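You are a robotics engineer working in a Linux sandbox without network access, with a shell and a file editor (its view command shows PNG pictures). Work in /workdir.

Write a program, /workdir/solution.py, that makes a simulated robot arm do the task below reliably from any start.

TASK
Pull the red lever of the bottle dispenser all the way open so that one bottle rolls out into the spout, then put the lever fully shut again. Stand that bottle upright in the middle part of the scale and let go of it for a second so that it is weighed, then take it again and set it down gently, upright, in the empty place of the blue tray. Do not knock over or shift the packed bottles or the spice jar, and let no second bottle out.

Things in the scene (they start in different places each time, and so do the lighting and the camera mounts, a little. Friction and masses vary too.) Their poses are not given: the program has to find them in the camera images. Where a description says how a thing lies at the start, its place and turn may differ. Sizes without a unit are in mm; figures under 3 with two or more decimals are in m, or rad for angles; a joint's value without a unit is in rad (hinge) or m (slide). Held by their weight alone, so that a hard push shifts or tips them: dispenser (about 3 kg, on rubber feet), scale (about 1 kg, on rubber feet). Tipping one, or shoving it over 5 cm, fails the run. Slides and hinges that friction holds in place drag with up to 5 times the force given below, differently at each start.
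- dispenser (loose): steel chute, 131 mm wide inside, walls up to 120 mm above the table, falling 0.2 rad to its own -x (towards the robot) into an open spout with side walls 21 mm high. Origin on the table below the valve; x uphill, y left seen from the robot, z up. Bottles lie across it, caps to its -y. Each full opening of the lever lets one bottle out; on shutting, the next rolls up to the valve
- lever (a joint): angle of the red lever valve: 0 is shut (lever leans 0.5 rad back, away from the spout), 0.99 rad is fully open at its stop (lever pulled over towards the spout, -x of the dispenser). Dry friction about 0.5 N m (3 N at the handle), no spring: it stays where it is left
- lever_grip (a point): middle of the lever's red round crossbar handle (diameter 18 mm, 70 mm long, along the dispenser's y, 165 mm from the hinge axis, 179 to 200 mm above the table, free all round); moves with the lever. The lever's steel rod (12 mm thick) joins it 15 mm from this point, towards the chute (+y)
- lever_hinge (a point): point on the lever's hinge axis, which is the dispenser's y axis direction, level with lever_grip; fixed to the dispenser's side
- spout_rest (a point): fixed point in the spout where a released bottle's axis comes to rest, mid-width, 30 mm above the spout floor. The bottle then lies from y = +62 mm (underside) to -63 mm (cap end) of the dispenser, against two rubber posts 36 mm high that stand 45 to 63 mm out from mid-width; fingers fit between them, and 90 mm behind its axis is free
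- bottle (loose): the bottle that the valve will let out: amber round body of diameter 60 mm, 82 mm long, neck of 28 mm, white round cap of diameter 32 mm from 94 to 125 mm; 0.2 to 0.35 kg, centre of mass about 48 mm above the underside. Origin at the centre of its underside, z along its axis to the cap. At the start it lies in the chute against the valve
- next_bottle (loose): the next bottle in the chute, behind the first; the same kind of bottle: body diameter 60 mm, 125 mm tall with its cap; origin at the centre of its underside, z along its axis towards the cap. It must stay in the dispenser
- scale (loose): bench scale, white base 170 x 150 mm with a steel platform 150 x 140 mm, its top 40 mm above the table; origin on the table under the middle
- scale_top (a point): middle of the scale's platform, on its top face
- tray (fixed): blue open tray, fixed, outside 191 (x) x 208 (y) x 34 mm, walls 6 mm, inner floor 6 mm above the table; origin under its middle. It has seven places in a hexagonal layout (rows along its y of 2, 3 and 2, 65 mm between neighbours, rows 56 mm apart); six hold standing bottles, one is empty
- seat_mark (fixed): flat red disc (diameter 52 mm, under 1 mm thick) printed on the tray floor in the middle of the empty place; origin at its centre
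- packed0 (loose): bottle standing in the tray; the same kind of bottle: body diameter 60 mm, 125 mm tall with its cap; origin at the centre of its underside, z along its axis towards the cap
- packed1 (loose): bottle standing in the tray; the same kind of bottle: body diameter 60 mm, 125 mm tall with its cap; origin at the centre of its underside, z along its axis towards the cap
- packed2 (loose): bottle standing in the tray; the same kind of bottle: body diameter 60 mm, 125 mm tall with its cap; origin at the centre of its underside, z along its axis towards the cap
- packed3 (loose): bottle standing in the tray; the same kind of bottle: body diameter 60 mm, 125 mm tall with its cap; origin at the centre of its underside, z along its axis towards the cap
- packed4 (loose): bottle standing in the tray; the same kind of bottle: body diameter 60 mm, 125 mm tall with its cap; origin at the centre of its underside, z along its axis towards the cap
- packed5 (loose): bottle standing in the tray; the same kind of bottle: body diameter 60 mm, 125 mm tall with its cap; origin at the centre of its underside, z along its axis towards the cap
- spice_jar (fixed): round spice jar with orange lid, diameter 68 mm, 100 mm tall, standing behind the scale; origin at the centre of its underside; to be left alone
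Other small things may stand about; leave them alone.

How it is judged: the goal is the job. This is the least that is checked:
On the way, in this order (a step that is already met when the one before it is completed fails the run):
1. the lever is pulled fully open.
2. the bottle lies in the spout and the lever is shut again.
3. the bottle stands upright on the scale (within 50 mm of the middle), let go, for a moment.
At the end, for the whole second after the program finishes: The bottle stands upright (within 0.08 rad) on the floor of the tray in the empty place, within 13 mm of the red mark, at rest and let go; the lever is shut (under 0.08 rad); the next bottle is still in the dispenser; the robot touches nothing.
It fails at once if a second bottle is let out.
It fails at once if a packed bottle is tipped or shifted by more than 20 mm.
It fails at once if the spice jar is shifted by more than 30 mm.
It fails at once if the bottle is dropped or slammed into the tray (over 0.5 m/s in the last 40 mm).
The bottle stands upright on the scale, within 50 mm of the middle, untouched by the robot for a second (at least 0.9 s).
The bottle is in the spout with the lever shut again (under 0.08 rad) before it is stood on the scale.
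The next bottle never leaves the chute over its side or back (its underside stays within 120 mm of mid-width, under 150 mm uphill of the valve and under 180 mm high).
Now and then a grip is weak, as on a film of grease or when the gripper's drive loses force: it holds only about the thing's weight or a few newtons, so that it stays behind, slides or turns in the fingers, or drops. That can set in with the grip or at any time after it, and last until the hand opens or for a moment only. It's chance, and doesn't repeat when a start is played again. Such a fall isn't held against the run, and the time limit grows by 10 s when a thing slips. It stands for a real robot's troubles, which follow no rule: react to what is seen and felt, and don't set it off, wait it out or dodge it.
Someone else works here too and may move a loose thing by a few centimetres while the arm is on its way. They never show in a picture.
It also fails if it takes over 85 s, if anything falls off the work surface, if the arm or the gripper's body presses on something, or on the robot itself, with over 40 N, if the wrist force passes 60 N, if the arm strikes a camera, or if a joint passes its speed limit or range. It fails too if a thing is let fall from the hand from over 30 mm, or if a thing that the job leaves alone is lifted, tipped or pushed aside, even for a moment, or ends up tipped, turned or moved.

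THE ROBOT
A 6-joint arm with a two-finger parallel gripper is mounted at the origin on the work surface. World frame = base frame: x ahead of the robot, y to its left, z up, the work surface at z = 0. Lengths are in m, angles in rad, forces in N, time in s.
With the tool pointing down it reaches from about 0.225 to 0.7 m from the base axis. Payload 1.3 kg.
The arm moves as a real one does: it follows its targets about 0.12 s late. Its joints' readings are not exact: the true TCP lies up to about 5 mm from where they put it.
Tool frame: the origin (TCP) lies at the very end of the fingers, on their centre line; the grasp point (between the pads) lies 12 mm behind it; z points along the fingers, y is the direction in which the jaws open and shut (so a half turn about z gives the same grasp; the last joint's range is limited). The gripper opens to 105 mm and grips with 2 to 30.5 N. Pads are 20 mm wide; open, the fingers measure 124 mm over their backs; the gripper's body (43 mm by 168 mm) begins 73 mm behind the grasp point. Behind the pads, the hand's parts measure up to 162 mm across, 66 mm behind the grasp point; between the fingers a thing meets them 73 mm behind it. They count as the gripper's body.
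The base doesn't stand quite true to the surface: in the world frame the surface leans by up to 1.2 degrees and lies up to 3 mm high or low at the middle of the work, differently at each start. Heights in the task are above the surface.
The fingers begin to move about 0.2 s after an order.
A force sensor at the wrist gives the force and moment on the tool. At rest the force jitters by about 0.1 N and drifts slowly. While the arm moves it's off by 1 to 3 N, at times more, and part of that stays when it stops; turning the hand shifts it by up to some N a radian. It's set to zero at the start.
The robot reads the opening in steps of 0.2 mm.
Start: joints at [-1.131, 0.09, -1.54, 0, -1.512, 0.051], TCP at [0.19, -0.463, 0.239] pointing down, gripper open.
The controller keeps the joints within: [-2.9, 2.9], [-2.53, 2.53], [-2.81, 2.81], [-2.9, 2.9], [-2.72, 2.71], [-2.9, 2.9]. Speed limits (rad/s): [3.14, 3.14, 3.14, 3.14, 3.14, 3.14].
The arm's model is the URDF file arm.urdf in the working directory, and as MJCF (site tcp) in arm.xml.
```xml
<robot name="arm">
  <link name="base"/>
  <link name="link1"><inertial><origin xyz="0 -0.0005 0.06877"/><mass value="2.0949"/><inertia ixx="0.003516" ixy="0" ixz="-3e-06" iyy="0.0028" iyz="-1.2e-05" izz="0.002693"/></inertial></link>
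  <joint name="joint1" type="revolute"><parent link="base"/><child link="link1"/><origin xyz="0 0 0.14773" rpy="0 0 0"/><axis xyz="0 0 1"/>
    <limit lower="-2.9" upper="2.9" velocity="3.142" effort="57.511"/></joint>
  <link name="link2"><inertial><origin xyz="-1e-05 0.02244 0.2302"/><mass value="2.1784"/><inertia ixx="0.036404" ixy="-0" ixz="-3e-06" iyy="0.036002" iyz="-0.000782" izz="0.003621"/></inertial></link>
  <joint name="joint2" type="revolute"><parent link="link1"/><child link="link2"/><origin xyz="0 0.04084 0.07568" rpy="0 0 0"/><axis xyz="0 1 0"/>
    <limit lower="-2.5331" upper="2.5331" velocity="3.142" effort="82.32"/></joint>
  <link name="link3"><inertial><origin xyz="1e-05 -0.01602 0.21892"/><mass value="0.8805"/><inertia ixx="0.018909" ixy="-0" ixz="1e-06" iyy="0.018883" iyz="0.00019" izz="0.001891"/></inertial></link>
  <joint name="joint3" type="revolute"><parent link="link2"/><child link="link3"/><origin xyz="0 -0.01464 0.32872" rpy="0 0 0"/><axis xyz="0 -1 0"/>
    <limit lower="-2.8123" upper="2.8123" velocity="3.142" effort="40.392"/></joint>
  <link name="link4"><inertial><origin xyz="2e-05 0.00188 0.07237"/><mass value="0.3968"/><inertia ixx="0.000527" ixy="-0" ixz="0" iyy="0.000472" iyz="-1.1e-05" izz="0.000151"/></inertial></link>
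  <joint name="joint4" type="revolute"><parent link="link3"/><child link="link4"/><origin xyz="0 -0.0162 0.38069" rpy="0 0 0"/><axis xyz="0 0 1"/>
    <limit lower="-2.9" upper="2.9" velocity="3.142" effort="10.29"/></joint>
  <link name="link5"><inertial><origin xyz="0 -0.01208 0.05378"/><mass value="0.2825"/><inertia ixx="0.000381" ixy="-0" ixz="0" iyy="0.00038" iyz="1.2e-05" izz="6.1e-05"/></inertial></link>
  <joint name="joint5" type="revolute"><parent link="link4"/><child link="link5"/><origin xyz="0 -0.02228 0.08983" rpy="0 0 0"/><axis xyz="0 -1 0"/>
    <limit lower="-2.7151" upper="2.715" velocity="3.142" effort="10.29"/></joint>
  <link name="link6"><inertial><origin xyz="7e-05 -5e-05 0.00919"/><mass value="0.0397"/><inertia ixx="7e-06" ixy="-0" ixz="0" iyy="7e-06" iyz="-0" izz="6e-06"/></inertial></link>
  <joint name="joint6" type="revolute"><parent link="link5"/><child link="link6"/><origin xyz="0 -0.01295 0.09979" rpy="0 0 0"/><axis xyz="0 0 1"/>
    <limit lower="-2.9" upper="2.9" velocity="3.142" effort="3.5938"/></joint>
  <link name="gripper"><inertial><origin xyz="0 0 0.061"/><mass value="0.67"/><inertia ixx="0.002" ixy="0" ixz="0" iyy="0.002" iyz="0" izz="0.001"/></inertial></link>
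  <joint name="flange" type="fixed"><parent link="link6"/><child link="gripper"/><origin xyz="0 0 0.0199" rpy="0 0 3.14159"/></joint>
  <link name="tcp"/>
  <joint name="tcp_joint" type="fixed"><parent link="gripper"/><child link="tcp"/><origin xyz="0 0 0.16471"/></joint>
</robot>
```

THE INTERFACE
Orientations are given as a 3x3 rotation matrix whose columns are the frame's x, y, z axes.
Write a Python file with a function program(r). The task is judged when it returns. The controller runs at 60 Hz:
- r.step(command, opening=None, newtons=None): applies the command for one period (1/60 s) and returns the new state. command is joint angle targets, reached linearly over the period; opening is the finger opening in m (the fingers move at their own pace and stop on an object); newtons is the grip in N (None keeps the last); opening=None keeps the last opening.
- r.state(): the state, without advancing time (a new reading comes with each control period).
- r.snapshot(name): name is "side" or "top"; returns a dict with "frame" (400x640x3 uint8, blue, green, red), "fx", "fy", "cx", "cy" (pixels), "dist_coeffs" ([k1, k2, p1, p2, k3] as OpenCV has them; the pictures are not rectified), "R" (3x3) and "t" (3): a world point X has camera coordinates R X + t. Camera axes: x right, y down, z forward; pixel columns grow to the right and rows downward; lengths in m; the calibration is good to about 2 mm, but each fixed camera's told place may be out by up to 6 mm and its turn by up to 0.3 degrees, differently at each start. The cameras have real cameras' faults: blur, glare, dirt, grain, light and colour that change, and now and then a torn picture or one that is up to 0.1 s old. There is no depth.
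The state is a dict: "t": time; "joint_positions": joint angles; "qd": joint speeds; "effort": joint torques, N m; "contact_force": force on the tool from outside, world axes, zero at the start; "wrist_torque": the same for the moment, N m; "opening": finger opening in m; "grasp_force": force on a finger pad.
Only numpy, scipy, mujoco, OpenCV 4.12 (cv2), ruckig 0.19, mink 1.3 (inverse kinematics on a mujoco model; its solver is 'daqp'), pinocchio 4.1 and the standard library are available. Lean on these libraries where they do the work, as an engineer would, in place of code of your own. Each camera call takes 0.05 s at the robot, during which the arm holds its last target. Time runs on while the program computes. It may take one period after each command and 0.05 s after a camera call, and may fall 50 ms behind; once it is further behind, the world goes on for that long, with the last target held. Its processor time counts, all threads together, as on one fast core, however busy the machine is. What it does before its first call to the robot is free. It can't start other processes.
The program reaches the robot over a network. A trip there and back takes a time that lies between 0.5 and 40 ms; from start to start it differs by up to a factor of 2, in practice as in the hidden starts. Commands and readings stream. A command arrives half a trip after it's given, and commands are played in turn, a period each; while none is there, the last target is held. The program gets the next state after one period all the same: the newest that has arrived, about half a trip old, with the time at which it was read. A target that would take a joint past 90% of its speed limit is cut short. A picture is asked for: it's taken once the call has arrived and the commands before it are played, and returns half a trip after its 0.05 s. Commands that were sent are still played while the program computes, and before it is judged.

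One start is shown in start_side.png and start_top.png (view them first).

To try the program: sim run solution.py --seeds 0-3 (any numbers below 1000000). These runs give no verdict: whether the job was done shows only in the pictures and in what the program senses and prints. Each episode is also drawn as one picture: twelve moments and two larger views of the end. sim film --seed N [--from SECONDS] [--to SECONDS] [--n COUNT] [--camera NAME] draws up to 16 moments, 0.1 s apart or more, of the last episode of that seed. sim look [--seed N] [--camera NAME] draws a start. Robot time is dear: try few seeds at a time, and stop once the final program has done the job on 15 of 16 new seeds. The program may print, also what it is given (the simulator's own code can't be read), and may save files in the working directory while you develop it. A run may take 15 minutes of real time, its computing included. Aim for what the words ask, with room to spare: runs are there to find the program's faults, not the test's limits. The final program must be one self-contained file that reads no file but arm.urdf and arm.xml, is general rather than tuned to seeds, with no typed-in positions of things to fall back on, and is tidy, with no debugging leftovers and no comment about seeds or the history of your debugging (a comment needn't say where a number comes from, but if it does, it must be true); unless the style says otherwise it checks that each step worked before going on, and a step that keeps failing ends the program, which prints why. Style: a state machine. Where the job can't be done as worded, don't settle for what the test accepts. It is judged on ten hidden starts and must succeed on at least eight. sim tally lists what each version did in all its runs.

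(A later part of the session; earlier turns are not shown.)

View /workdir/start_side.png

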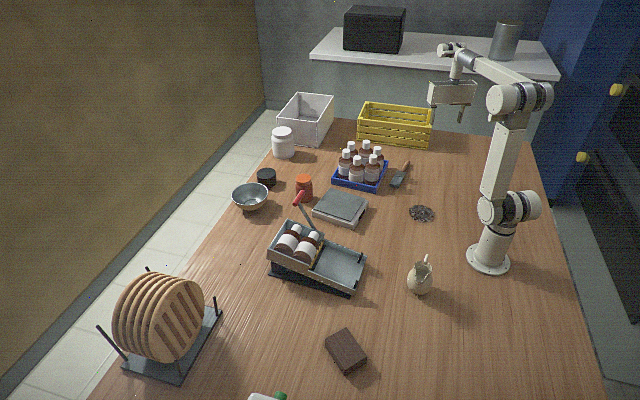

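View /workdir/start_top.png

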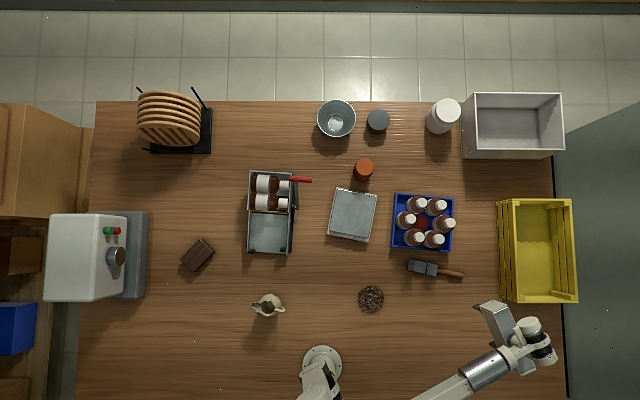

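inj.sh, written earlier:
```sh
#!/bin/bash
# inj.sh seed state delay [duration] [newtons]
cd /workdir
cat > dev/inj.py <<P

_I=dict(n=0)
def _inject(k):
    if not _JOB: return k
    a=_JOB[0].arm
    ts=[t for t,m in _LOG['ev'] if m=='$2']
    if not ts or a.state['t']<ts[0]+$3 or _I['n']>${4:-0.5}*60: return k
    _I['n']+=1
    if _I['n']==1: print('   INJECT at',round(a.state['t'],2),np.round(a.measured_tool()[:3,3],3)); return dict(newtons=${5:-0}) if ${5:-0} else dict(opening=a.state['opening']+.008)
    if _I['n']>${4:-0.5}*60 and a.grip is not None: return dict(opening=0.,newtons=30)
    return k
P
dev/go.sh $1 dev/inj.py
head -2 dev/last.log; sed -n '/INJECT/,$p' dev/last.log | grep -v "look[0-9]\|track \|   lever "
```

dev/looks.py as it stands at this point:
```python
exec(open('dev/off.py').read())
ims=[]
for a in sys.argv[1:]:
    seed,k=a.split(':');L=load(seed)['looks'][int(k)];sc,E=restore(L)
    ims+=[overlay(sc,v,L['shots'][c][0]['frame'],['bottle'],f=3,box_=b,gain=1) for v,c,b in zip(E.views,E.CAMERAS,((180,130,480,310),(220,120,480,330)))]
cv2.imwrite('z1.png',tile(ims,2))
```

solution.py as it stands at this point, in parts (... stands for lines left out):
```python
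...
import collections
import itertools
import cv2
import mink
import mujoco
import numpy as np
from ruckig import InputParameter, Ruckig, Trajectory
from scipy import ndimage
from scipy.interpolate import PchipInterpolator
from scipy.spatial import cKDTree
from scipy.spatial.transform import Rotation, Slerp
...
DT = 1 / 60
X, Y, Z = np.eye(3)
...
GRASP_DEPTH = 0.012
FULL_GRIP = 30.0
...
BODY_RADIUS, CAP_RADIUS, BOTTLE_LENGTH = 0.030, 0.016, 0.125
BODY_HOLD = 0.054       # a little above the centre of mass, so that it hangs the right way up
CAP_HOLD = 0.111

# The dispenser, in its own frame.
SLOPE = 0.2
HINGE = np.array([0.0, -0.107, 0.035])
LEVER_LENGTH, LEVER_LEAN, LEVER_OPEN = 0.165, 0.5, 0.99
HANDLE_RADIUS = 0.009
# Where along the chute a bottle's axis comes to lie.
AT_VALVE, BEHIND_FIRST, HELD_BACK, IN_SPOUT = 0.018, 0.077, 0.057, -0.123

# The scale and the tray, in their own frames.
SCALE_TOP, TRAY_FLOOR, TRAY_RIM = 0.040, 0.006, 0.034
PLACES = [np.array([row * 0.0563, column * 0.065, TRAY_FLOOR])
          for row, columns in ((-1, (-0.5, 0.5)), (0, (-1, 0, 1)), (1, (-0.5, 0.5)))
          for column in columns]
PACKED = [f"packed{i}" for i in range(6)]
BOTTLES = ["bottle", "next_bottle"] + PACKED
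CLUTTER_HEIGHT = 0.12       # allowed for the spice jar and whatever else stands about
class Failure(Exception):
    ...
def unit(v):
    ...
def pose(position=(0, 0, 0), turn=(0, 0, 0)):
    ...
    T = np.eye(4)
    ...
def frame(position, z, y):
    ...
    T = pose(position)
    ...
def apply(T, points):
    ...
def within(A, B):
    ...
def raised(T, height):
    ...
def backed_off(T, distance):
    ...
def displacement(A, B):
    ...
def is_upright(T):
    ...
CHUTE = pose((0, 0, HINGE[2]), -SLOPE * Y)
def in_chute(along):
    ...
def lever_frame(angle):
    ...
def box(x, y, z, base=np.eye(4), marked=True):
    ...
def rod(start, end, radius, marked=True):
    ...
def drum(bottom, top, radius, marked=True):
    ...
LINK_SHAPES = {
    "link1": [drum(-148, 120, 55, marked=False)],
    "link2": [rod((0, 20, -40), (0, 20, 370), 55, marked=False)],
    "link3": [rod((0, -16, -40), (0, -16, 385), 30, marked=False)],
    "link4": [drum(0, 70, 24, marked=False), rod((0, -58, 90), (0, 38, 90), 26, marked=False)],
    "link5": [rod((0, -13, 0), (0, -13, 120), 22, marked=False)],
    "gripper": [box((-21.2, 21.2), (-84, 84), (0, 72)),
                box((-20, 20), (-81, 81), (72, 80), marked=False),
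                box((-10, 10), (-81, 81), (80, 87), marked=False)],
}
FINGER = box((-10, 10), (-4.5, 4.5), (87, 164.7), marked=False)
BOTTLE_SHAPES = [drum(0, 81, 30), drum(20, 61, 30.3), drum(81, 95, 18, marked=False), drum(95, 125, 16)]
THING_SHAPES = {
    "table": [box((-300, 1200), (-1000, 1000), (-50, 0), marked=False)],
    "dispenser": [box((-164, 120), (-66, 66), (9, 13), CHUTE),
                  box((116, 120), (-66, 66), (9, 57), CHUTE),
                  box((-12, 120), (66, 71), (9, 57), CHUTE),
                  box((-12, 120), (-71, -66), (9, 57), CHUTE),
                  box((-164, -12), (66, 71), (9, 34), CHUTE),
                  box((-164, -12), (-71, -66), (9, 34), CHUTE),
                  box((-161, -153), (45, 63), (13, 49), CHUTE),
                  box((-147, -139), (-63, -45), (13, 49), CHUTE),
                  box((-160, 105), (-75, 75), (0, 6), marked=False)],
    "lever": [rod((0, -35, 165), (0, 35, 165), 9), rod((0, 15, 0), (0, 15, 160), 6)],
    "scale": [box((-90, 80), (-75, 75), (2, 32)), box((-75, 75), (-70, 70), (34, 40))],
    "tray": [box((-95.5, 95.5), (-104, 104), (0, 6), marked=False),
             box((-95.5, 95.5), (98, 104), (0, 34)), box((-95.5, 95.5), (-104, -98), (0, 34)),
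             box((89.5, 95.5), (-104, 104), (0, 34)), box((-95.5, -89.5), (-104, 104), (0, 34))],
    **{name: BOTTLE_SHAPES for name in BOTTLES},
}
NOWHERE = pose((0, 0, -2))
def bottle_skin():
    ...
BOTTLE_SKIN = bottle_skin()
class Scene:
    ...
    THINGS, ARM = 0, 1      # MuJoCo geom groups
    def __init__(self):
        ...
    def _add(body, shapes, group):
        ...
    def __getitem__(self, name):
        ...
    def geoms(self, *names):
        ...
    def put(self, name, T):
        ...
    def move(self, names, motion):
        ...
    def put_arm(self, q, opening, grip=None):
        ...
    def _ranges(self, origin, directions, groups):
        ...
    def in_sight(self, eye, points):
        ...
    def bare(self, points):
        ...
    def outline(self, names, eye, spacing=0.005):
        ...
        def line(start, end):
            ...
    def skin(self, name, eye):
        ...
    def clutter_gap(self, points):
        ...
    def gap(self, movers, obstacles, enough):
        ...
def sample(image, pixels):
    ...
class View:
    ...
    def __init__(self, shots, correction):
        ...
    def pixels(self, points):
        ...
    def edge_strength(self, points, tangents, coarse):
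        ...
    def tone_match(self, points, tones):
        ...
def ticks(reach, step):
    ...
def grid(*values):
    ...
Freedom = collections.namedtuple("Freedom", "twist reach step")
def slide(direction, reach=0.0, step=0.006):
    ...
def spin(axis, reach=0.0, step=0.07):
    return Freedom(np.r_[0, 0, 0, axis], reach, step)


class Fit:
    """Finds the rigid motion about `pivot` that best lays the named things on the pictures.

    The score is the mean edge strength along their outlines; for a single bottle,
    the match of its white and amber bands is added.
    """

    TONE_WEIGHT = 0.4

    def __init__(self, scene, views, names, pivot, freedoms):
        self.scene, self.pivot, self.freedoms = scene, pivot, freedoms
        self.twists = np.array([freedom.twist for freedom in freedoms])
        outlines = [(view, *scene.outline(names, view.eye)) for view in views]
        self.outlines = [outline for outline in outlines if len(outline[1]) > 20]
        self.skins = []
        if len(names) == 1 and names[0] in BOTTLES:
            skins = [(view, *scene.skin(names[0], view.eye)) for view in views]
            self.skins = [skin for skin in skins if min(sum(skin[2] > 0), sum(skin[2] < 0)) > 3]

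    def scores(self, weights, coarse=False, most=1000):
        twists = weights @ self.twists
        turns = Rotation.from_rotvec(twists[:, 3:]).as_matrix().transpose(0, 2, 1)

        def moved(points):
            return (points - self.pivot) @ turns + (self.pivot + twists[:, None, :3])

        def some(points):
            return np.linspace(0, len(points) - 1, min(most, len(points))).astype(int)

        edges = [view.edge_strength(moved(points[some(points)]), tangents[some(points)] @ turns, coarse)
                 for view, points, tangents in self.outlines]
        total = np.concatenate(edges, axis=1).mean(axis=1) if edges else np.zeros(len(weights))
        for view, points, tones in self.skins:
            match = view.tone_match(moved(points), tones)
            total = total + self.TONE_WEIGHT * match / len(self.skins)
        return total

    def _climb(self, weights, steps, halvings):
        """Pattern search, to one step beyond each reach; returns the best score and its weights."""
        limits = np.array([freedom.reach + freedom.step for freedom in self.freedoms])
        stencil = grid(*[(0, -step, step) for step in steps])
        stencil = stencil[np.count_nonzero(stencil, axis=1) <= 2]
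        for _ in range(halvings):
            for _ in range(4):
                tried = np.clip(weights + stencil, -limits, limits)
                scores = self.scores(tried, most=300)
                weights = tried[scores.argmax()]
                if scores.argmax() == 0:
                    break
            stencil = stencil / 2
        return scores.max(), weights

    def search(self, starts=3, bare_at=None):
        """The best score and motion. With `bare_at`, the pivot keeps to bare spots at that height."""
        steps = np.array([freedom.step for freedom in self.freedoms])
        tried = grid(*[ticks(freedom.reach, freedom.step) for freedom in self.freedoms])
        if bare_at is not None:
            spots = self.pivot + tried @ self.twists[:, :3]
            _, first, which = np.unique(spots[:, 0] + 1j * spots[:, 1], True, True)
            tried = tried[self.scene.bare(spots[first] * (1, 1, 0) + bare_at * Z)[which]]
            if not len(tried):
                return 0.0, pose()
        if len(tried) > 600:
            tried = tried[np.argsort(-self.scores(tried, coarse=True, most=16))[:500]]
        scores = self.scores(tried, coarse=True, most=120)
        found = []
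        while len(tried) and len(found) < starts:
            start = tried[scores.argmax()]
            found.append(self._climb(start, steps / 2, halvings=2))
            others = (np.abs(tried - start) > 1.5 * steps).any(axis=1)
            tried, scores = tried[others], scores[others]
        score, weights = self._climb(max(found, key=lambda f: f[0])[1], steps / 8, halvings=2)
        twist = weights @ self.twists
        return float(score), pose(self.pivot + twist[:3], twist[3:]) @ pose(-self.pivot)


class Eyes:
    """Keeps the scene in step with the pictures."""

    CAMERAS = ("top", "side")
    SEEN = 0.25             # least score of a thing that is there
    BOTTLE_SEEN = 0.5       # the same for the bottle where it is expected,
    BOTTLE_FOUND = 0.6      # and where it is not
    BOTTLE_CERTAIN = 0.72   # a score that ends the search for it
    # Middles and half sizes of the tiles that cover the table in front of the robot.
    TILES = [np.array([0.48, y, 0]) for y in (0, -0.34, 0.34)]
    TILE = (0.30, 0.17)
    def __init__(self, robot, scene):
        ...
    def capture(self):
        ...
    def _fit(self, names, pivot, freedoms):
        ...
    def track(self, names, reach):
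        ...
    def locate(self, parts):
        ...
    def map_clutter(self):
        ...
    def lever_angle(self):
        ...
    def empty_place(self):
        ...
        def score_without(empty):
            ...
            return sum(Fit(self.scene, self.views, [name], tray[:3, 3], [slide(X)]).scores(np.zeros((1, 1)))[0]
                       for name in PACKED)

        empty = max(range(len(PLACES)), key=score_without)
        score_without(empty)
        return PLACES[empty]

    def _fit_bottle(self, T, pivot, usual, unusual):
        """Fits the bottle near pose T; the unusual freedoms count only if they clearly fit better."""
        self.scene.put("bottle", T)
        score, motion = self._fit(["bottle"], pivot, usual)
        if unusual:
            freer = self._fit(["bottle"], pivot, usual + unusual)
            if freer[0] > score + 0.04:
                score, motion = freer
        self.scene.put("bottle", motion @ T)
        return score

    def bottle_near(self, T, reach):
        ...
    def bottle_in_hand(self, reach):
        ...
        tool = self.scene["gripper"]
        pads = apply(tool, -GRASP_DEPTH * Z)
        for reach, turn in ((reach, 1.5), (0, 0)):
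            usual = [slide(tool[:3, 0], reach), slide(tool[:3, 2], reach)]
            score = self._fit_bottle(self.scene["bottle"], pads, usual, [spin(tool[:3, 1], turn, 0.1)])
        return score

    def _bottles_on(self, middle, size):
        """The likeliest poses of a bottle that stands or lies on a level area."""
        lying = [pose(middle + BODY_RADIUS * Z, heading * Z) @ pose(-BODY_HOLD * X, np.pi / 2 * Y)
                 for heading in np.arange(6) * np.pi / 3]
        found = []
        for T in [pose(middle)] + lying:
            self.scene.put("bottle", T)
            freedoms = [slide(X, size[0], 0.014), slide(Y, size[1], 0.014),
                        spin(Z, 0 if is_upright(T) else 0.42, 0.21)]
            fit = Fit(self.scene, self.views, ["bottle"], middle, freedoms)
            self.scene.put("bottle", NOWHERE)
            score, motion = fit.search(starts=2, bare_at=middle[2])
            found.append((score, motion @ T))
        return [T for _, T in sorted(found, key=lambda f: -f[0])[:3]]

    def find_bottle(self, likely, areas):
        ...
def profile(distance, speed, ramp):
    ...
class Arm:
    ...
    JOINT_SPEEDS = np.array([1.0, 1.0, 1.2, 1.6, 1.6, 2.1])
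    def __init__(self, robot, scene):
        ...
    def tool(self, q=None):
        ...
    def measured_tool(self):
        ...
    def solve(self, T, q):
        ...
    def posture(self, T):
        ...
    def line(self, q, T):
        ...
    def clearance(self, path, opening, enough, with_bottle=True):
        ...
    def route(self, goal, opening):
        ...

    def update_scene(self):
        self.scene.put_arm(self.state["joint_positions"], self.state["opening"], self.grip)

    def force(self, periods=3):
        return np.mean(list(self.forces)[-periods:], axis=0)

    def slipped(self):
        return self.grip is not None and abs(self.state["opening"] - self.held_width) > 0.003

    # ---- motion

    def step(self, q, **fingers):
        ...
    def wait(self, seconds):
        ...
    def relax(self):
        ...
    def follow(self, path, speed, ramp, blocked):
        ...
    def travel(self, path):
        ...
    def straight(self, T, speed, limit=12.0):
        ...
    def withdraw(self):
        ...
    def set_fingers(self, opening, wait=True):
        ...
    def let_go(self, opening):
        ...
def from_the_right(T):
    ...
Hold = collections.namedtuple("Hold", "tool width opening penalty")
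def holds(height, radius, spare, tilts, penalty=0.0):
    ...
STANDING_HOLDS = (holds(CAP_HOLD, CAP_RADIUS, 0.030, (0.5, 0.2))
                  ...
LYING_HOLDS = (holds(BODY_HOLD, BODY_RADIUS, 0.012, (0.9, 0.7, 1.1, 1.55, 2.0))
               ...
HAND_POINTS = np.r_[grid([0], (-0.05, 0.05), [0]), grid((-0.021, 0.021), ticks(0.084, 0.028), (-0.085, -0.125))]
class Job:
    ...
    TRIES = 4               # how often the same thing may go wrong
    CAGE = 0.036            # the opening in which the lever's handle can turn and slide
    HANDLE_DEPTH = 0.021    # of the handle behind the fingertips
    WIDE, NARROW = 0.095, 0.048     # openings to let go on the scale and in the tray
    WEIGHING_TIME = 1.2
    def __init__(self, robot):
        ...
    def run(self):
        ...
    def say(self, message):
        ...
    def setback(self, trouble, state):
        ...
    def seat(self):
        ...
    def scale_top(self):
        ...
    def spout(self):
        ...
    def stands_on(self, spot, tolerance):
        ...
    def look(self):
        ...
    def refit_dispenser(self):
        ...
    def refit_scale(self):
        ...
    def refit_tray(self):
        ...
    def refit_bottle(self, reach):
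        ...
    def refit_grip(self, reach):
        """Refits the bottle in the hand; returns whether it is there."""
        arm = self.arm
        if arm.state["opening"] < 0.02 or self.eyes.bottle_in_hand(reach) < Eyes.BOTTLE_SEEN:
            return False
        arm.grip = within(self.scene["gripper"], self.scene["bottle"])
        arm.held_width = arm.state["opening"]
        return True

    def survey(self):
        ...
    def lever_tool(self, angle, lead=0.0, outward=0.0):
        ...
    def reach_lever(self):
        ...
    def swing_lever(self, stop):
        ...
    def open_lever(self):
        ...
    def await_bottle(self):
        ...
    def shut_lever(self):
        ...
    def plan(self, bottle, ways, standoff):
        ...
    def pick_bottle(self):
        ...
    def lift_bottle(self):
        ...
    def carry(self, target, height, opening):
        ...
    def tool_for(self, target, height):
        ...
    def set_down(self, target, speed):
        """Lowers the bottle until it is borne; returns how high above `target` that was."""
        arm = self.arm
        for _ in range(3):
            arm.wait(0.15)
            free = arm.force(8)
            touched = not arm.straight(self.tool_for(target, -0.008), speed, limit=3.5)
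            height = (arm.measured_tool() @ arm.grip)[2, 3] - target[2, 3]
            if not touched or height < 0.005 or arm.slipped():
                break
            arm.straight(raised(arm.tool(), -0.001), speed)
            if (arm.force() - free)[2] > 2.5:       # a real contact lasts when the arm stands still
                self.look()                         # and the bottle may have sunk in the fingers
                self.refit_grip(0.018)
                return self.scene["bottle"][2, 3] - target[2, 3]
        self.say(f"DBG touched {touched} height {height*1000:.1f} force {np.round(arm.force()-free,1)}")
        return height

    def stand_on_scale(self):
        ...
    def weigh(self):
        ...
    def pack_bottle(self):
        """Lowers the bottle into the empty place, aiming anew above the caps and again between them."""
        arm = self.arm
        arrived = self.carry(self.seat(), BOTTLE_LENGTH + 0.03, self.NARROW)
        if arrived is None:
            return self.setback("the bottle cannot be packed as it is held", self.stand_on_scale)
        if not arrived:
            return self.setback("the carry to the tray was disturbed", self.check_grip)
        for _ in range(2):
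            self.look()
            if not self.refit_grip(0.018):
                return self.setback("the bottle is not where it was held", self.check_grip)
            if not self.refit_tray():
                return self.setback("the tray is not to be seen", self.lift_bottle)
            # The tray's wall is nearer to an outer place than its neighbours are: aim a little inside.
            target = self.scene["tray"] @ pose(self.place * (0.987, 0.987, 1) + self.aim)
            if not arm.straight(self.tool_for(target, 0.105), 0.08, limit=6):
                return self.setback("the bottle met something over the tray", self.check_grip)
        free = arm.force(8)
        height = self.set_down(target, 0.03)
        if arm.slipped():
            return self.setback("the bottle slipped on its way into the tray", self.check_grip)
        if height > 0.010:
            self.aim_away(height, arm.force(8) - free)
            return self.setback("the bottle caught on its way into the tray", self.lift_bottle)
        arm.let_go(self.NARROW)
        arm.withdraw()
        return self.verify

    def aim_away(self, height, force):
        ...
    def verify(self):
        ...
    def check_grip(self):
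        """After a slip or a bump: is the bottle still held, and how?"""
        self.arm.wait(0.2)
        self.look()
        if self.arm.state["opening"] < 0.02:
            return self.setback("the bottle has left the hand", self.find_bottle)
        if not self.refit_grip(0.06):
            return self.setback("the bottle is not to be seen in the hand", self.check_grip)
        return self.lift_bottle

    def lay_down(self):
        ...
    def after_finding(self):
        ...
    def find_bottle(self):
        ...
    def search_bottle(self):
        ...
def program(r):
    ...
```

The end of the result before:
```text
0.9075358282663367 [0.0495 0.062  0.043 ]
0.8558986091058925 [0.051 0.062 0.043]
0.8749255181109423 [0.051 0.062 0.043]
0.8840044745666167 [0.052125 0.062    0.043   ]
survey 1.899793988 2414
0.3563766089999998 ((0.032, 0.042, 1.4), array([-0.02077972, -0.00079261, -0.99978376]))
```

```bash
cd /workdir; sed -i 's/0.018, 0.077, 0.057, -0.123/0.018, 0.077, 0.051, -0.123/' solution.py; sed -i 's/| grep -v "look\[0-9\]\\|track \\|   lever "/| grep -v "look[0-9]\\|track \\|   lever \\|near.*-2000"/' dev/inj.sh; dev/inj.sh 8 stand_on_scale 0.9; dev/inj.sh 12 pack_bottle 2.2; dev/inj.sh 13 stand_on_scale 0.3 0.25 2
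```

```text
seed 8: ran (75.32 s, 4.63 s of it while the program computed)
  peaks (forces smoothed over 0.04 s; joint_speed as a share of its limit): {'wrist_N': 15.65, 'joint_speed': 0.67}; upsets: ['scale was moved 16 mm at 22.8 s']
       INJECT at 22.74 [0.469 0.092 0.118]
     23.0 s  the carry to the scale was disturbed
     23.0 s  check_grip
              bottle_in_hand 0.48 [449.4  -3.  149. ] [ 0.883  0.406 -0.236] was [426.4  42.   95.8] 0.25s
     23.4 s  the bottle is not to be seen in the hand
     23.4 s  check_grip
     24.3 s  the bottle has left the hand
     24.3 s  find_bottle
              bottle_near 0.32 [445.3 229.2  22.8] [ 0.257 -0.885  0.387] was [424.3  41.9  93.9] 0.12s
              bottle_near 0.34 [452.4 -77.3  34.8] [-0.099 -0.186  0.978] was [424.3  41.9  93.9] 0.06s
              find_bottle 0.00 [    0.     0. -2000.] [0. 0. 1.] was [424.3  41.9  93.9] 0.19s
     26.3 s  search_bottle
              find_bottle 0.74 [448.4  43.7  33.8] [1.    0.008 0.   ] was [    0.     0. -2000.] 1.89s
     28.5 s  pick_bottle
              plan 0.51s ((0.032, 0.042, 1.4), array([-0.02, -0.  , -1.  ]), array([ 0.12,  0.37, -1.51,  0.  , -1.28,  0.11]))
              bottle_near 0.72 [446.5  42.5  33.4] [1.    0.002 0.   ] was [448.4  43.7  33.8] 0.12s
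              bottle_near 0.72 [446.5  42.9  28.9] [1.    0.002 0.   ] was [446.5  42.5  33.4] 0.09s
     35.4 s  lift_bottle
              bottle_in_hand 0.68 [445.7  42.5 177.6] [ 1.     0.002 -0.003] was [445.7  42.5 177.6] 0.07s
     36.7 s  stand_on_scale
              plan 0.00s None
     36.7 s  the bottle cannot be stood up as it is held
     36.7 s  lay_down
              plan 0.01s ((0.031374, 0.051374, 0), array([ 0.01,  0.02, -1.  ]), array([-0.22, -0.05, -1.97,  0.02, -1.21,  1.83]))
     40.6 s  DBG touched True height -2.2 force [-0.7 -0.2  5.2]
     42.0 s  pick_bottle
              plan 0.06s ((0.06, 0.08399999999999999, 0.0), array([ 0.29,  0.55, -0.78]), array([-0.61, -0.  , -1.98,  0.69, -1.33,  1.22]))
              bottle_near 0.81 [466.7 -13.2  72.7] [-0.425 -0.905 -0.001] was [466.5 -14.8  70. ] 0.11s
              bottle_near 0.77 [467.2 -12.6  72.7] [-0.442 -0.897 -0.001] was [466.7 -13.2  72.7] 0.08s
     46.1 s  lift_bottle
     46.8 s  stand_on_scale
              plan 0.02s ((0.05976, 0.095, 0), array([ 0.41,  0.66, -0.62]), array([-0.61,  0.02, -2.04,  0.94, -1.31, -1.99]))
              bottle_in_hand 0.79 [442.7 -59.3  84. ] [-0.001  0.001  1.   ] was [440.9 -62.2  82.8] 0.14s
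     51.9 s  DBG touched True height -2.2 force [-0.7  0.3  4.9]
     53.4 s  weigh
              bottle_near 0.81 [441.8 -61.7  41.2] [0. 0. 1.] was [442.1 -61.4  41.9] 0.05s
     54.6 s  pick_bottle
              plan 0.02s ((0.032, 0.092, 0.0), array([ 0.24,  0.42, -0.88]), array([-0.48, -0.15, -1.87,  0.51, -1.42, -1.6 ]))
              bottle_near 0.79 [441.8 -61.7  41.9] [0. 0. 1.] was [441.8 -61.7  41.2] 0.05s
              bottle_near 0.76 [442.1 -62.1  40.8] [0. 0. 1.] was [441.8 -61.7  41.9] 0.04s
     58.6 s  lift_bottle
     59.6 s  pack_bottle
              plan 0.03s ((0.03154, 0.048, 0), array([ 0.39,  0.28, -0.88]), array([-0.76,  0.36, -1.22,  0.49, -1.47, -1.4 ]))
              bottle_in_hand 0.63 [ 520.  -341.2  170.7] [-0.  0.  1.] was [ 517.8 -342.8  160.7] 0.10s
              bottle_in_hand 0.67 [ 515.2 -343.1  101.4] [-0.  0.  1.] was [ 516.6 -342.2  111.7] 0.12s
     68.4 s  DBG touched True height -0.9 force [-0.6  0.7  5.7]
     69.7 s  verify
              bottle_near 0.85 [ 518.6 -345.2    3.2] [0. 0. 1.] was [ 517.1 -343.     5.5] 0.06s
     69.9 s  done: the bottle stands 2.1 mm from the mark, the lever is at 0.000 rad
       place [ 0.0563 -0.0325  0.006 ] offset [ 0.4 -2.  -2. ]
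    KEY 4575007
seed 8 drawn, picture: /workdir/pics/film_26_8.png
1 run
seed 12: ran (79.24 s, 4.92 s of it while the program computed)
  peaks (forces smoothed over 0.04 s; joint_speed as a share of its limit): {'wrist_N': 16.0, 'joint_speed': 0.67}
       INJECT at 37.12 [ 0.58  -0.225  0.259]
     37.4 s  the bottle met something over the tray
     37.4 s  check_grip
              bottle_in_hand 0.64 [ 617.4 -182.3  146. ] [-0.002  0.001  1.   ] was [ 577.3 -229.1  151.6] 0.30s
     37.8 s  lift_bottle
     38.4 s  the lift was disturbed
     38.4 s  check_grip
     38.8 s  the bottle has left the hand
     38.8 s  find_bottle
              bottle_near 0.18 [532.2  27.2  38. ] [-0.198 -0.099  0.975] was [ 616.9 -182.   144.7] 0.10s
              bottle_near 0.40 [ 561.7 -235.8   18.4] [0. 0. 1.] was [ 616.9 -182.   144.7] 0.08s
              find_bottle 0.18 [532.2  27.2  38. ] [-0.198 -0.099  0.975] was [ 616.9 -182.   144.7] 0.18s
     41.0 s  search_bottle
              find_bottle 0.86 [ 209.8 -180.1   27. ] [ 0.566 -0.824  0.   ] was [    0.     0. -2000.] 1.95s
     43.9 s  pick_bottle
              plan 0.40s ((0.06, 0.08399999999999999, 0.0), array([-0.35,  0.51, -0.78]), array([-0.79,  0.41, -1.65,  0.11, -1.75,  0.16]))
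              bottle_near 0.83 [ 208.8 -179.6   27.4] [ 0.571 -0.821  0.   ] was [ 209.8 -180.1   27. ] 0.12s
              bottle_near 0.84 [ 208.3 -179.4   27.4] [ 0.586 -0.81   0.   ] was [ 208.8 -179.6   27.4] 0.11s
     50.4 s  lift_bottle
     51.4 s  stand_on_scale
              plan 0.02s ((0.059594, 0.095, 0), array([ 0.22,  0.75, -0.62]), array([-0.35,  0.33, -1.7 ,  0.93, -1.34, -1.98]))
              bottle_in_hand 0.93 [539.   15.5  73.8] [-0.001  0.001  1.   ] was [539.4  16.9  75.6] 0.14s
     56.0 s  DBG touched True height 2.2 force [-0.6 -0.2  5.2]
     57.4 s  weigh
              bottle_near 0.94 [539.9  17.4  38.8] [0. 0. 1.] was [539.2  17.4  39.6] 0.09s
     58.6 s  pick_bottle
              plan 0.04s ((0.032, 0.092, 0.0), array([ 0.12,  0.46, -0.88]), array([-0.25,  0.17, -1.56,  0.51, -1.43, -1.63]))
              bottle_near 0.92 [540.7  16.6  37.7] [0. 0. 1.] was [539.9  17.4  38.8] 0.08s
              bottle_near 0.91 [539.5  16.3  38.8] [0. 0. 1.] was [540.7  16.6  37.7] 0.08s
     62.8 s  lift_bottle
     63.8 s  pack_bottle
              plan 0.02s ((0.03154, 0.048, 0), array([ 0.32,  0.36, -0.88]), array([-0.55,  0.37, -1.21,  0.49, -1.49, -1.43]))
              bottle_in_hand 0.90 [ 575.7 -228.7  162.8] [0. 0. 1.] was [ 574.7 -229.8  161.6] 0.10s
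              bottle_in_hand 0.91 [ 577.7 -230.9  110.2] [-0.  0.  1.] was [ 577.8 -230.8  109.8] 0.12s
     72.2 s  DBG touched True height 2.2 force [-0.7  0.3  5.5]
     73.6 s  verify
              bottle_near 0.96 [ 578.4 -230.8    7.5] [0. 0. 1.] was [ 578.  -230.8    8.6] 0.07s
     73.7 s  done: the bottle stands 1.4 mm from the mark, the lever is at -0.011 rad
       place [-0.0563 -0.0325  0.006 ] offset [1.3 0.3 1.8]
    KEY 706144
seed 12 drawn, picture: /workdir/pics/film_27_12.png
1 run
seed 13: ran (52.51 s, 2.83 s of it while the program computed)
  peaks (forces smoothed over 0.04 s; joint_speed as a share of its limit): {'wrist_N': 19.17, 'joint_speed': 0.67}; upsets: ['scale was moved 32 mm at 2.9 s']
       INJECT at 22.14 [0.37  0.268 0.116]
              bottle_in_hand 0.85 [452.6 -19.8  78.8] [-0.043 -0.089  0.995] was [451.1 -23.2  80. ] 0.15s
     24.4 s  the bottle or the scale has shifted
     24.4 s  stand_on_scale
              plan 0.02s ((0.059594, 0.095, 0), array([ 0.29,  0.66, -0.7 ]), array([-0.53,  0.02, -1.99,  0.82, -1.35, -1.97]))
              bottle_in_hand 0.85 [434.6 -47.8  84.8] [ 0.001 -0.001  1.   ] was [434.1 -49.   83.5] 0.14s
     28.4 s  DBG touched True height 0.6 force [-1.4 -0.2  6.4]
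     29.8 s  weigh
              bottle_near 0.88 [436.4 -49.2  38.8] [0. 0. 1.] was [434.9 -49.2  43.3] 0.06s
     31.1 s  pick_bottle
              plan 0.04s ((0.032, 0.092, 0.0), array([ 0.18,  0.44, -0.88]), array([-0.46, -0.12, -1.84,  0.5 , -1.46, -1.7 ]))
              bottle_near 0.83 [436.7 -49.6  39.5] [0. 0. 1.] was [436.4 -49.2  38.8] 0.07s
              bottle_near 0.78 [436.4 -49.6  39.5] [0. 0. 1.] was [436.7 -49.6  39.5] 0.07s
     35.0 s  lift_bottle
     36.1 s  pack_bottle
              plan 0.02s ((0.03154, 0.048, 0), array([ 0.41,  0.24, -0.88]), array([-0.82,  0.36, -1.23,  0.49, -1.45, -1.39]))
              bottle_in_hand 0.66 [ 497.  -376.   158.8] [-0.  0.  1.] was [ 496.2 -376.5  158.3] 0.13s
              bottle_in_hand 0.71 [ 493.3 -375.7  112.3] [-0.  0.  1.] was [ 493.6 -375.5  112.5] 0.11s
     45.7 s  DBG touched True height -4.7 force [0.  1.5 4.4]
     47.0 s  verify
              bottle_near 0.71 [ 495.3 -374.2    1.3] [0. 0. 1.] was [ 494.6 -373.9    2.4] 0.06s
     47.2 s  done: the bottle stands 1.2 mm from the mark, the lever is at -0.018 rad
       place [ 0.0563 -0.0325  0.006 ] offset [ 0.4  1.1 -2.5]
    KEY 1970353
seed 13 drawn, picture: /workdir/pics/film_28_13.png
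1 run
```

```bash
cd /workdir; grep -B1 "bottle_in_hand" data/r8.txt | grep -o "look[0-9]*" | tr '\n' ' '; cat > dev/t11.py <<'E'
exec(open('dev/off.py').read())
ims=[]
for seed in (8,13,4,5,6,7,9,12):
    G=load(seed)
    for k,L in enumerate(G['looks']):
        if L['state']['opening']<.04 and L['state']['grasp_force']>20 and L['before']['bottle'][1,3]<-.15:
            sc,E=restore(L,'before');tool=sc['gripper']
            z=np.arange(-.016,.0161,.002)
            F=Fit(sc,E.views,['bottle'],tool[:3,3],[slide(Z),slide(unit(np.cross(tool[:3,1],Z)))])
            W=grid(z,ticks(.006,.001));s=F.scores(W).reshape(len(z),-1);print(seed,k,np.round(s.max(1)*100).astype(int),s.argmax(1)[[6,8,10]]-6)
            if seed in(8,13): ims+=[overlay(sc,v,L['shots'][c][0]['frame'],['bottle'],f=7,pad=16) for v,c in zip(E.views,E.CAMERAS)]
cv2.imwrite('z1.png',tile(ims,4))
E
python3 dev/t11.py
```

View /workdir/z1.png

```text
look7 look13 look16 look20 look21 8 20 [31 31 31 37 46 53 57 60 60 60 59 60 61 62 61 60 58] [ 0 -1 -1]
8 21 [57 61 63 63 62 59 57 56 54 52 49 47 45 43 42 41 40] [2 1 1]
13 12 [37 38 39 43 49 56 61 65 66 65 64 62 62 60 58 57 55] [ 0 -1 -1]
13 13 [40 39 41 44 50 57 65 69 71 70 67 64 59 56 53 51 49] [1 0 0]
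4 11 [36 40 46 54 61 66 70 71 70 67 63 59 56 53 49 46 44] [ 1 -1 -1]
4 12 [30 31 33 34 36 40 46 54 59 62 64 63 61 58 55 52 49] [ 2  0 -1]
5 11 [44 44 46 51 59 66 73 76 78 79 77 73 68 62 59 56 54] [0 2 2]
5 12 [40 41 43 49 57 64 70 74 75 75 75 72 67 64 62 60 58] [0 1 0]
6 11 [37 38 41 46 53 58 61 62 62 61 60 59 59 59 58 58 57] [ 0  0 -1]
6 12 [44 46 50 56 62 66 71 73 73 72 69 65 62 60 58 56 56] [1 1 1]
7 11 [37 36 39 46 54 61 66 67 67 65 61 59 59 58 57 55 52] [0 0 1]
7 12 [32 33 35 37 43 50 56 61 65 65 65 64 61 59 57 56 54] [-2  0  0]
9 22 [56 63 69 75 77 79 79 79 77 74 70 66 63 61 60 59 59] [ 1 -1 -2]
9 23 [43 46 51 58 66 72 76 78 78 77 75 71 69 66 64 61 59] [ 0 -1 -2]
12 11 [50 50 51 54 61 68 74 80 83 85 85 83 79 75 71 66 63] [1 2 3]
12 22 [51 52 55 61 69 77 83 87 89 89 87 83 78 72 67 62 61] [ 0 -1 -2]
12 23 [50 53 58 66 74 81 87 90 90 89 86 81 77 72 68 64 62] [ 1  0 -1]
```

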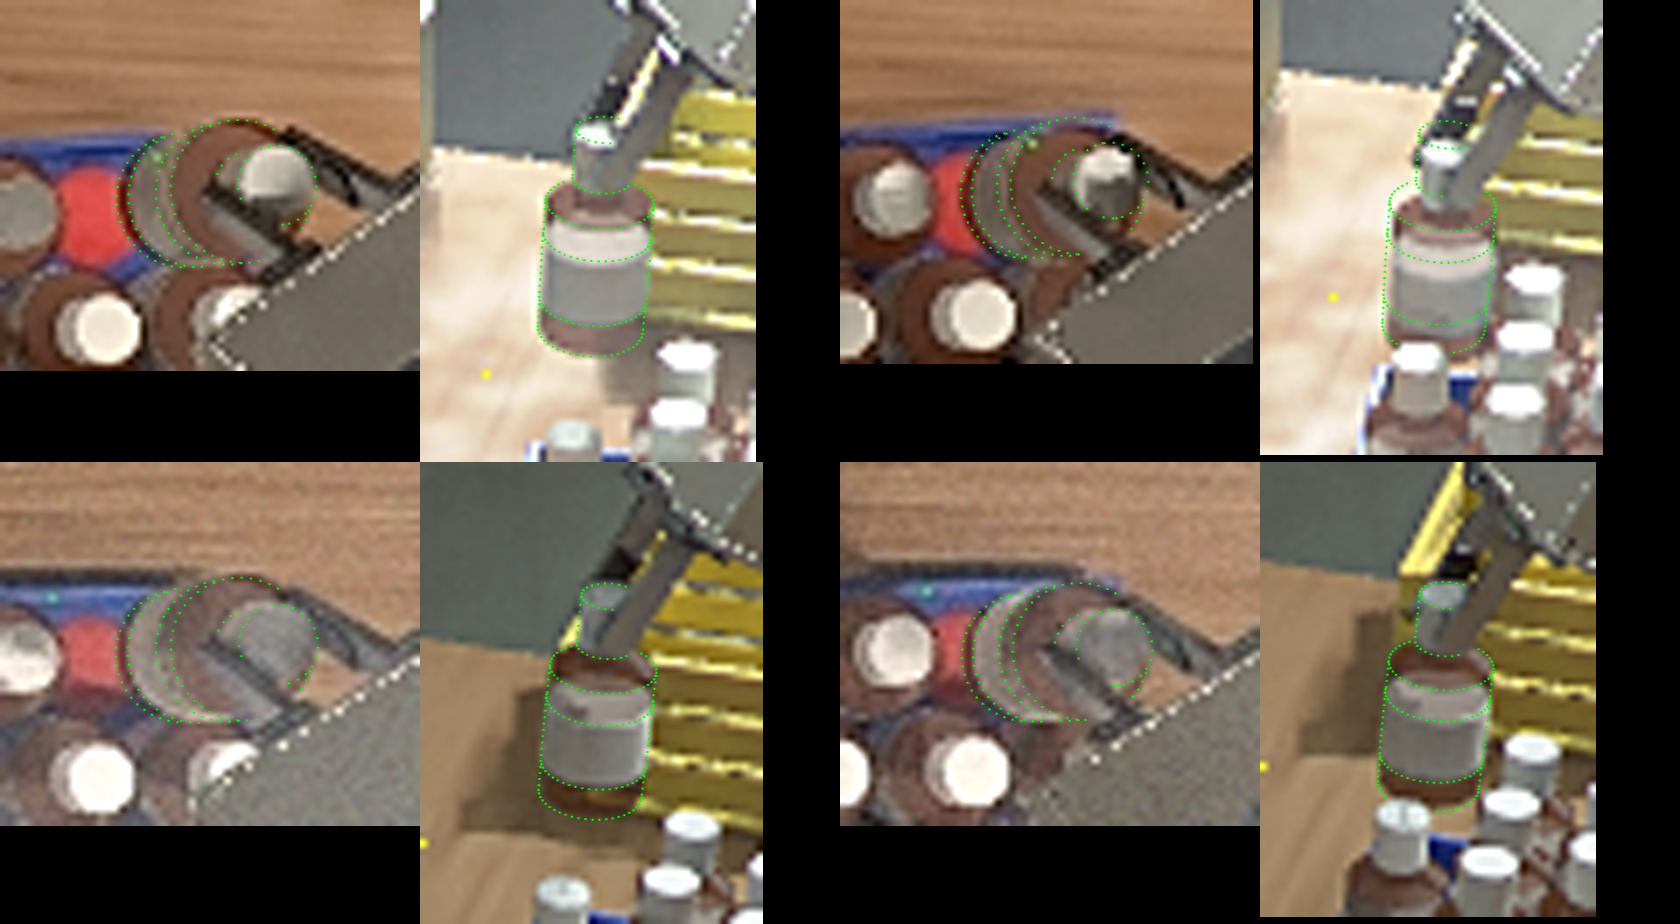

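```bash
cd /workdir; python3 - <<'E'
exec(open('dev/ed.py').read())
rep("def scores(self, weights, coarse=False, most=1000):","def scores(self, weights, coarse=False, most=300, tones=True):")
rep('''        for view, points, tones in self.skins:
            match = view.tone_match(moved(points), tones)
            total = total + self.TONE_WEIGHT * match / len(self.skins)
''','''        for view, points, expected in self.skins if tones else []:
            total = total + self.TONE_WEIGHT * view.tone_match(moved(points), expected) / len(self.skins)
''')
rep("def _climb(self, weights, steps, halvings):","def _climb(self, weights, steps, tones):")
rep("for _ in range(halvings):","for _ in range(2):")
rep("self.scores(tried, most=300)","self.scores(tried, tones=tones)")
rep("self._climb(start, steps / 2, halvings=2)","self._climb(start, steps / 2, tones=True)")
rep('''        score, weights = self._climb(max(found, key=lambda f: f[0])[1], steps / 8, halvings=2)
        twist = weights @ self.twists
        return float(score), pose(''','''        # Glints on the glass bias the tones, so the edges alone have the last word.
        _, weights = self._climb(max(found, key=lambda f: f[0])[1], steps / 8, tones=False)
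        twist = weights @ self.twists
        return self.scores(weights[None])[0], pose(''')
between('    def _fit_bottle(','    def _bottles_on(','''    def _fit_bottle(self, T, pivot, *explanations):
        """Fits the bottle near pose T. Each explanation, a list of freedoms, must clearly beat those before."""
        self.scene.put("bottle", T)
        best = -np.inf, pose()
        for freedoms in explanations:
            fit = self._fit(["bottle"], pivot, freedoms)
            if fit[0] > best[0] + 0.04:
                best = fit
        self.scene.put("bottle", best[1] @ T)
        return best[0]

    def bottle_near(self, T, reach):
        """Looks for the bottle at rest near pose T and returns the score."""
        if is_upright(T):
            T, turn, tilts = pose(T[:3, 3]), [], [X, Y]
        else:
            turn, tilts = [spin(Z, 0.3 if reach > 0.02 else 0, 0.1)], [unit(np.cross(T[:3, 2], Z))]
        wide = [slide(X, reach), slide(Y, reach), slide(Z)] + turn
        self._fit_bottle(T, apply(T, BODY_HOLD * Z), wide)
        T = self.scene["bottle"]
        close = [freedom._replace(reach=0) for freedom in wide]
        leaning = close + [spin(axis, 0.2, 0.2) for axis in tilts]
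        return self._fit_bottle(T, apply(T, BODY_HOLD * Z), close, leaning)

    def bottle_in_hand(self, reach):
        """Refits the held bottle, which can slide between the pads and turn about the jaws' axis."""
        tool, T = self.scene["gripper"], self.scene["bottle"]
        pads, jaws = apply(tool, -GRASP_DEPTH * Z), tool[:3, 1]
        along, across = T[:3, 2], np.cross(jaws, T[:3, 2])
        unmoved = [slide(along, 0, 0.003), slide(across, 0, 0.003)]
        slid = [slide(along, reach), slide(across, 0.012)]
        score = self._fit_bottle(T, pads, unmoved, slid, slid + [spin(jaws, 1.5, 0.1)])
        if displacement(T, self.scene["bottle"]) > 0.005:       # other parts of it may be in sight now
            score = self._fit_bottle(self.scene["bottle"], pads, unmoved + [spin(jaws, 0, 0.05)])
        x, y, height = apply(np.linalg.inv(self.scene["bottle"]), pads)
        return score if np.hypot(x, y) < 0.018 and -0.012 < height < BOTTLE_LENGTH + 0.012 else 0.0

''')
rep('''        if arm.state["opening"] < 0.02 or self.eyes.bottle_in_hand(reach) < Eyes.BOTTLE_SEEN:''','''        if arm.is_empty() or self.eyes.bottle_in_hand(reach) < Eyes.BOTTLE_HELD:''')
rep('''        if self.arm.state["opening"] < 0.02:
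''','''        if self.arm.is_empty():
''')
rep('''    def slipped(self):''','''    def is_empty(self):
        return self.state["opening"] < CAP_RADIUS or self.state["grasp_force"] < 0.2

    def slipped(self):''')
between('    SEEN = 0.25','    # Middles and','''    # Least scores.
    SEEN = 0.25             # of the hand, the dispenser, the scale or the tray
    BOTTLE_HELD = 0.4       # of a bottle that the fingers feel as well
    BOTTLE_SEEN = 0.5       # of a bottle where it is expected
    BOTTLE_FOUND = 0.6      # of a bottle anywhere else
    BOTTLE_CERTAIN = 0.7    # that end the search for it
''')
rep("self.tool_for(target, -0.008)","self.tool_for(target, -0.010)")
save()
E
cat > dev/t12.py <<'E'
exec(open('dev/off.py').read())
for seed in (8,13,4,5,6,7,9,12):
    G=load(seed)
    for k,L in enumerate(G['looks']):
        if L['state']['grasp_force']>20 and L['state']['opening']>.02:
            sc,E=restore(L,'before');T=sc['bottle'];t=time.process_time();s=E.bottle_in_hand(.018)
            print(seed,k,round(L['state']['opening'],3),round(s,2),np.round((sc['bottle']-T)[:3,3]*1000,1),np.round(sc['bottle'][:3,2],2),round(time.process_time()-t,2))
E
python3 dev/t12.py
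```

```text
8 13 0.031 0.68 [ 0.2  0.  -0.2] [ 1.  0. -0.] 0.09
8 16 0.06 0.79 [1.6 2.5 0.9] [-0.  0.  1.] 0.11
8 20 0.032 0.6 [ 0.8  0.5 -0.2] [-0.  0.  1.] 0.1
8 21 0.032 0.66 [ -2.7  -1.9 -11.1] [0.01 0.01 1.  ] 0.13
13 7 0.06 0.85 [ 0.5  1.2 -1.7] [-0.03 -0.05  1.  ] 0.11
13 8 0.06 0.85 [ 0.5  1.  -0.4] [ 0. -0.  1.] 0.1
13 12 0.032 0.66 [0.5 0.3 0.6] [-0.  0.  1.] 0.1
13 13 0.032 0.71 [-0.3 -0.2  0.4] [-0.  0.  1.] 0.1
4 7 0.06 0.74 [ 0.1  1.3 -0.9] [-0.  0.  1.] 0.11
4 11 0.032 0.7 [ 0.7  0.8 -2.4] [-0.  0.  1.] 0.11
4 12 0.032 0.63 [0.9 1.  3. ] [-0.  0.  1.] 0.11
5 7 0.06 0.89 [0.7 1.1 0.2] [-0.  0.  1.] 0.14
5 11 0.032 0.79 [1.2 1.2 1.5] [0. 0. 1.] 0.12
5 12 0.032 0.76 [0.5 0.5 0.2] [-0.  0.  1.] 0.12
6 7 0.06 0.88 [-0.  -0.2 -3. ] [-0.  0.  1.] 0.13
6 11 0.032 0.62 [ 0.  -0.  -1.7] [-0.  0.  1.] 0.12
6 12 0.032 0.73 [-1.  -0.9 -0.8] [-0.  0.  1.] 0.11
7 7 0.06 0.82 [-0.2 -0.9 -0.6] [-0.  0.  1.] 0.12
7 11 0.032 0.68 [ 0.4  0.6 -1.3] [-0.  0.  1.] 0.1
7 12 0.032 0.65 [0.1 0.2 0.9] [-0.  0.  1.] 0.11
9 7 0.06 0.89 [-0.3 -1.1 -1.5] [-0.  0.  1.] 0.11
9 8 0.06 0.89 [-0.2 -0.5 -0.4] [-0.  0.  1.] 0.1
9 18 0.06 0.87 [-0.8 -2.9  2.1] [-0.  0.  1.] 0.11
9 22 0.032 0.79 [ 0.2  0.3 -2.6] [-0.  0.  1.] 0.11
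9 23 0.032 0.78 [ 0.7  0.9 -0.6] [-0.  0.  1.] 0.1
12 7 0.06 0.91 [-0.2 -0.7  0.8] [-0.  0.  1.] 0.1
12 11 0.032 0.85 [1.7 2.  2.2] [-0.  0.  1.] 0.12
12 18 0.06 0.93 [-0.4 -1.3 -1.7] [-0.  0.  1.] 0.11
12 22 0.032 0.89 [1.  1.1 1.3] [0. 0. 1.] 0.1
12 23 0.032 0.91 [-0.   0.   0.4] [-0.  0.  1.] 0.09
```

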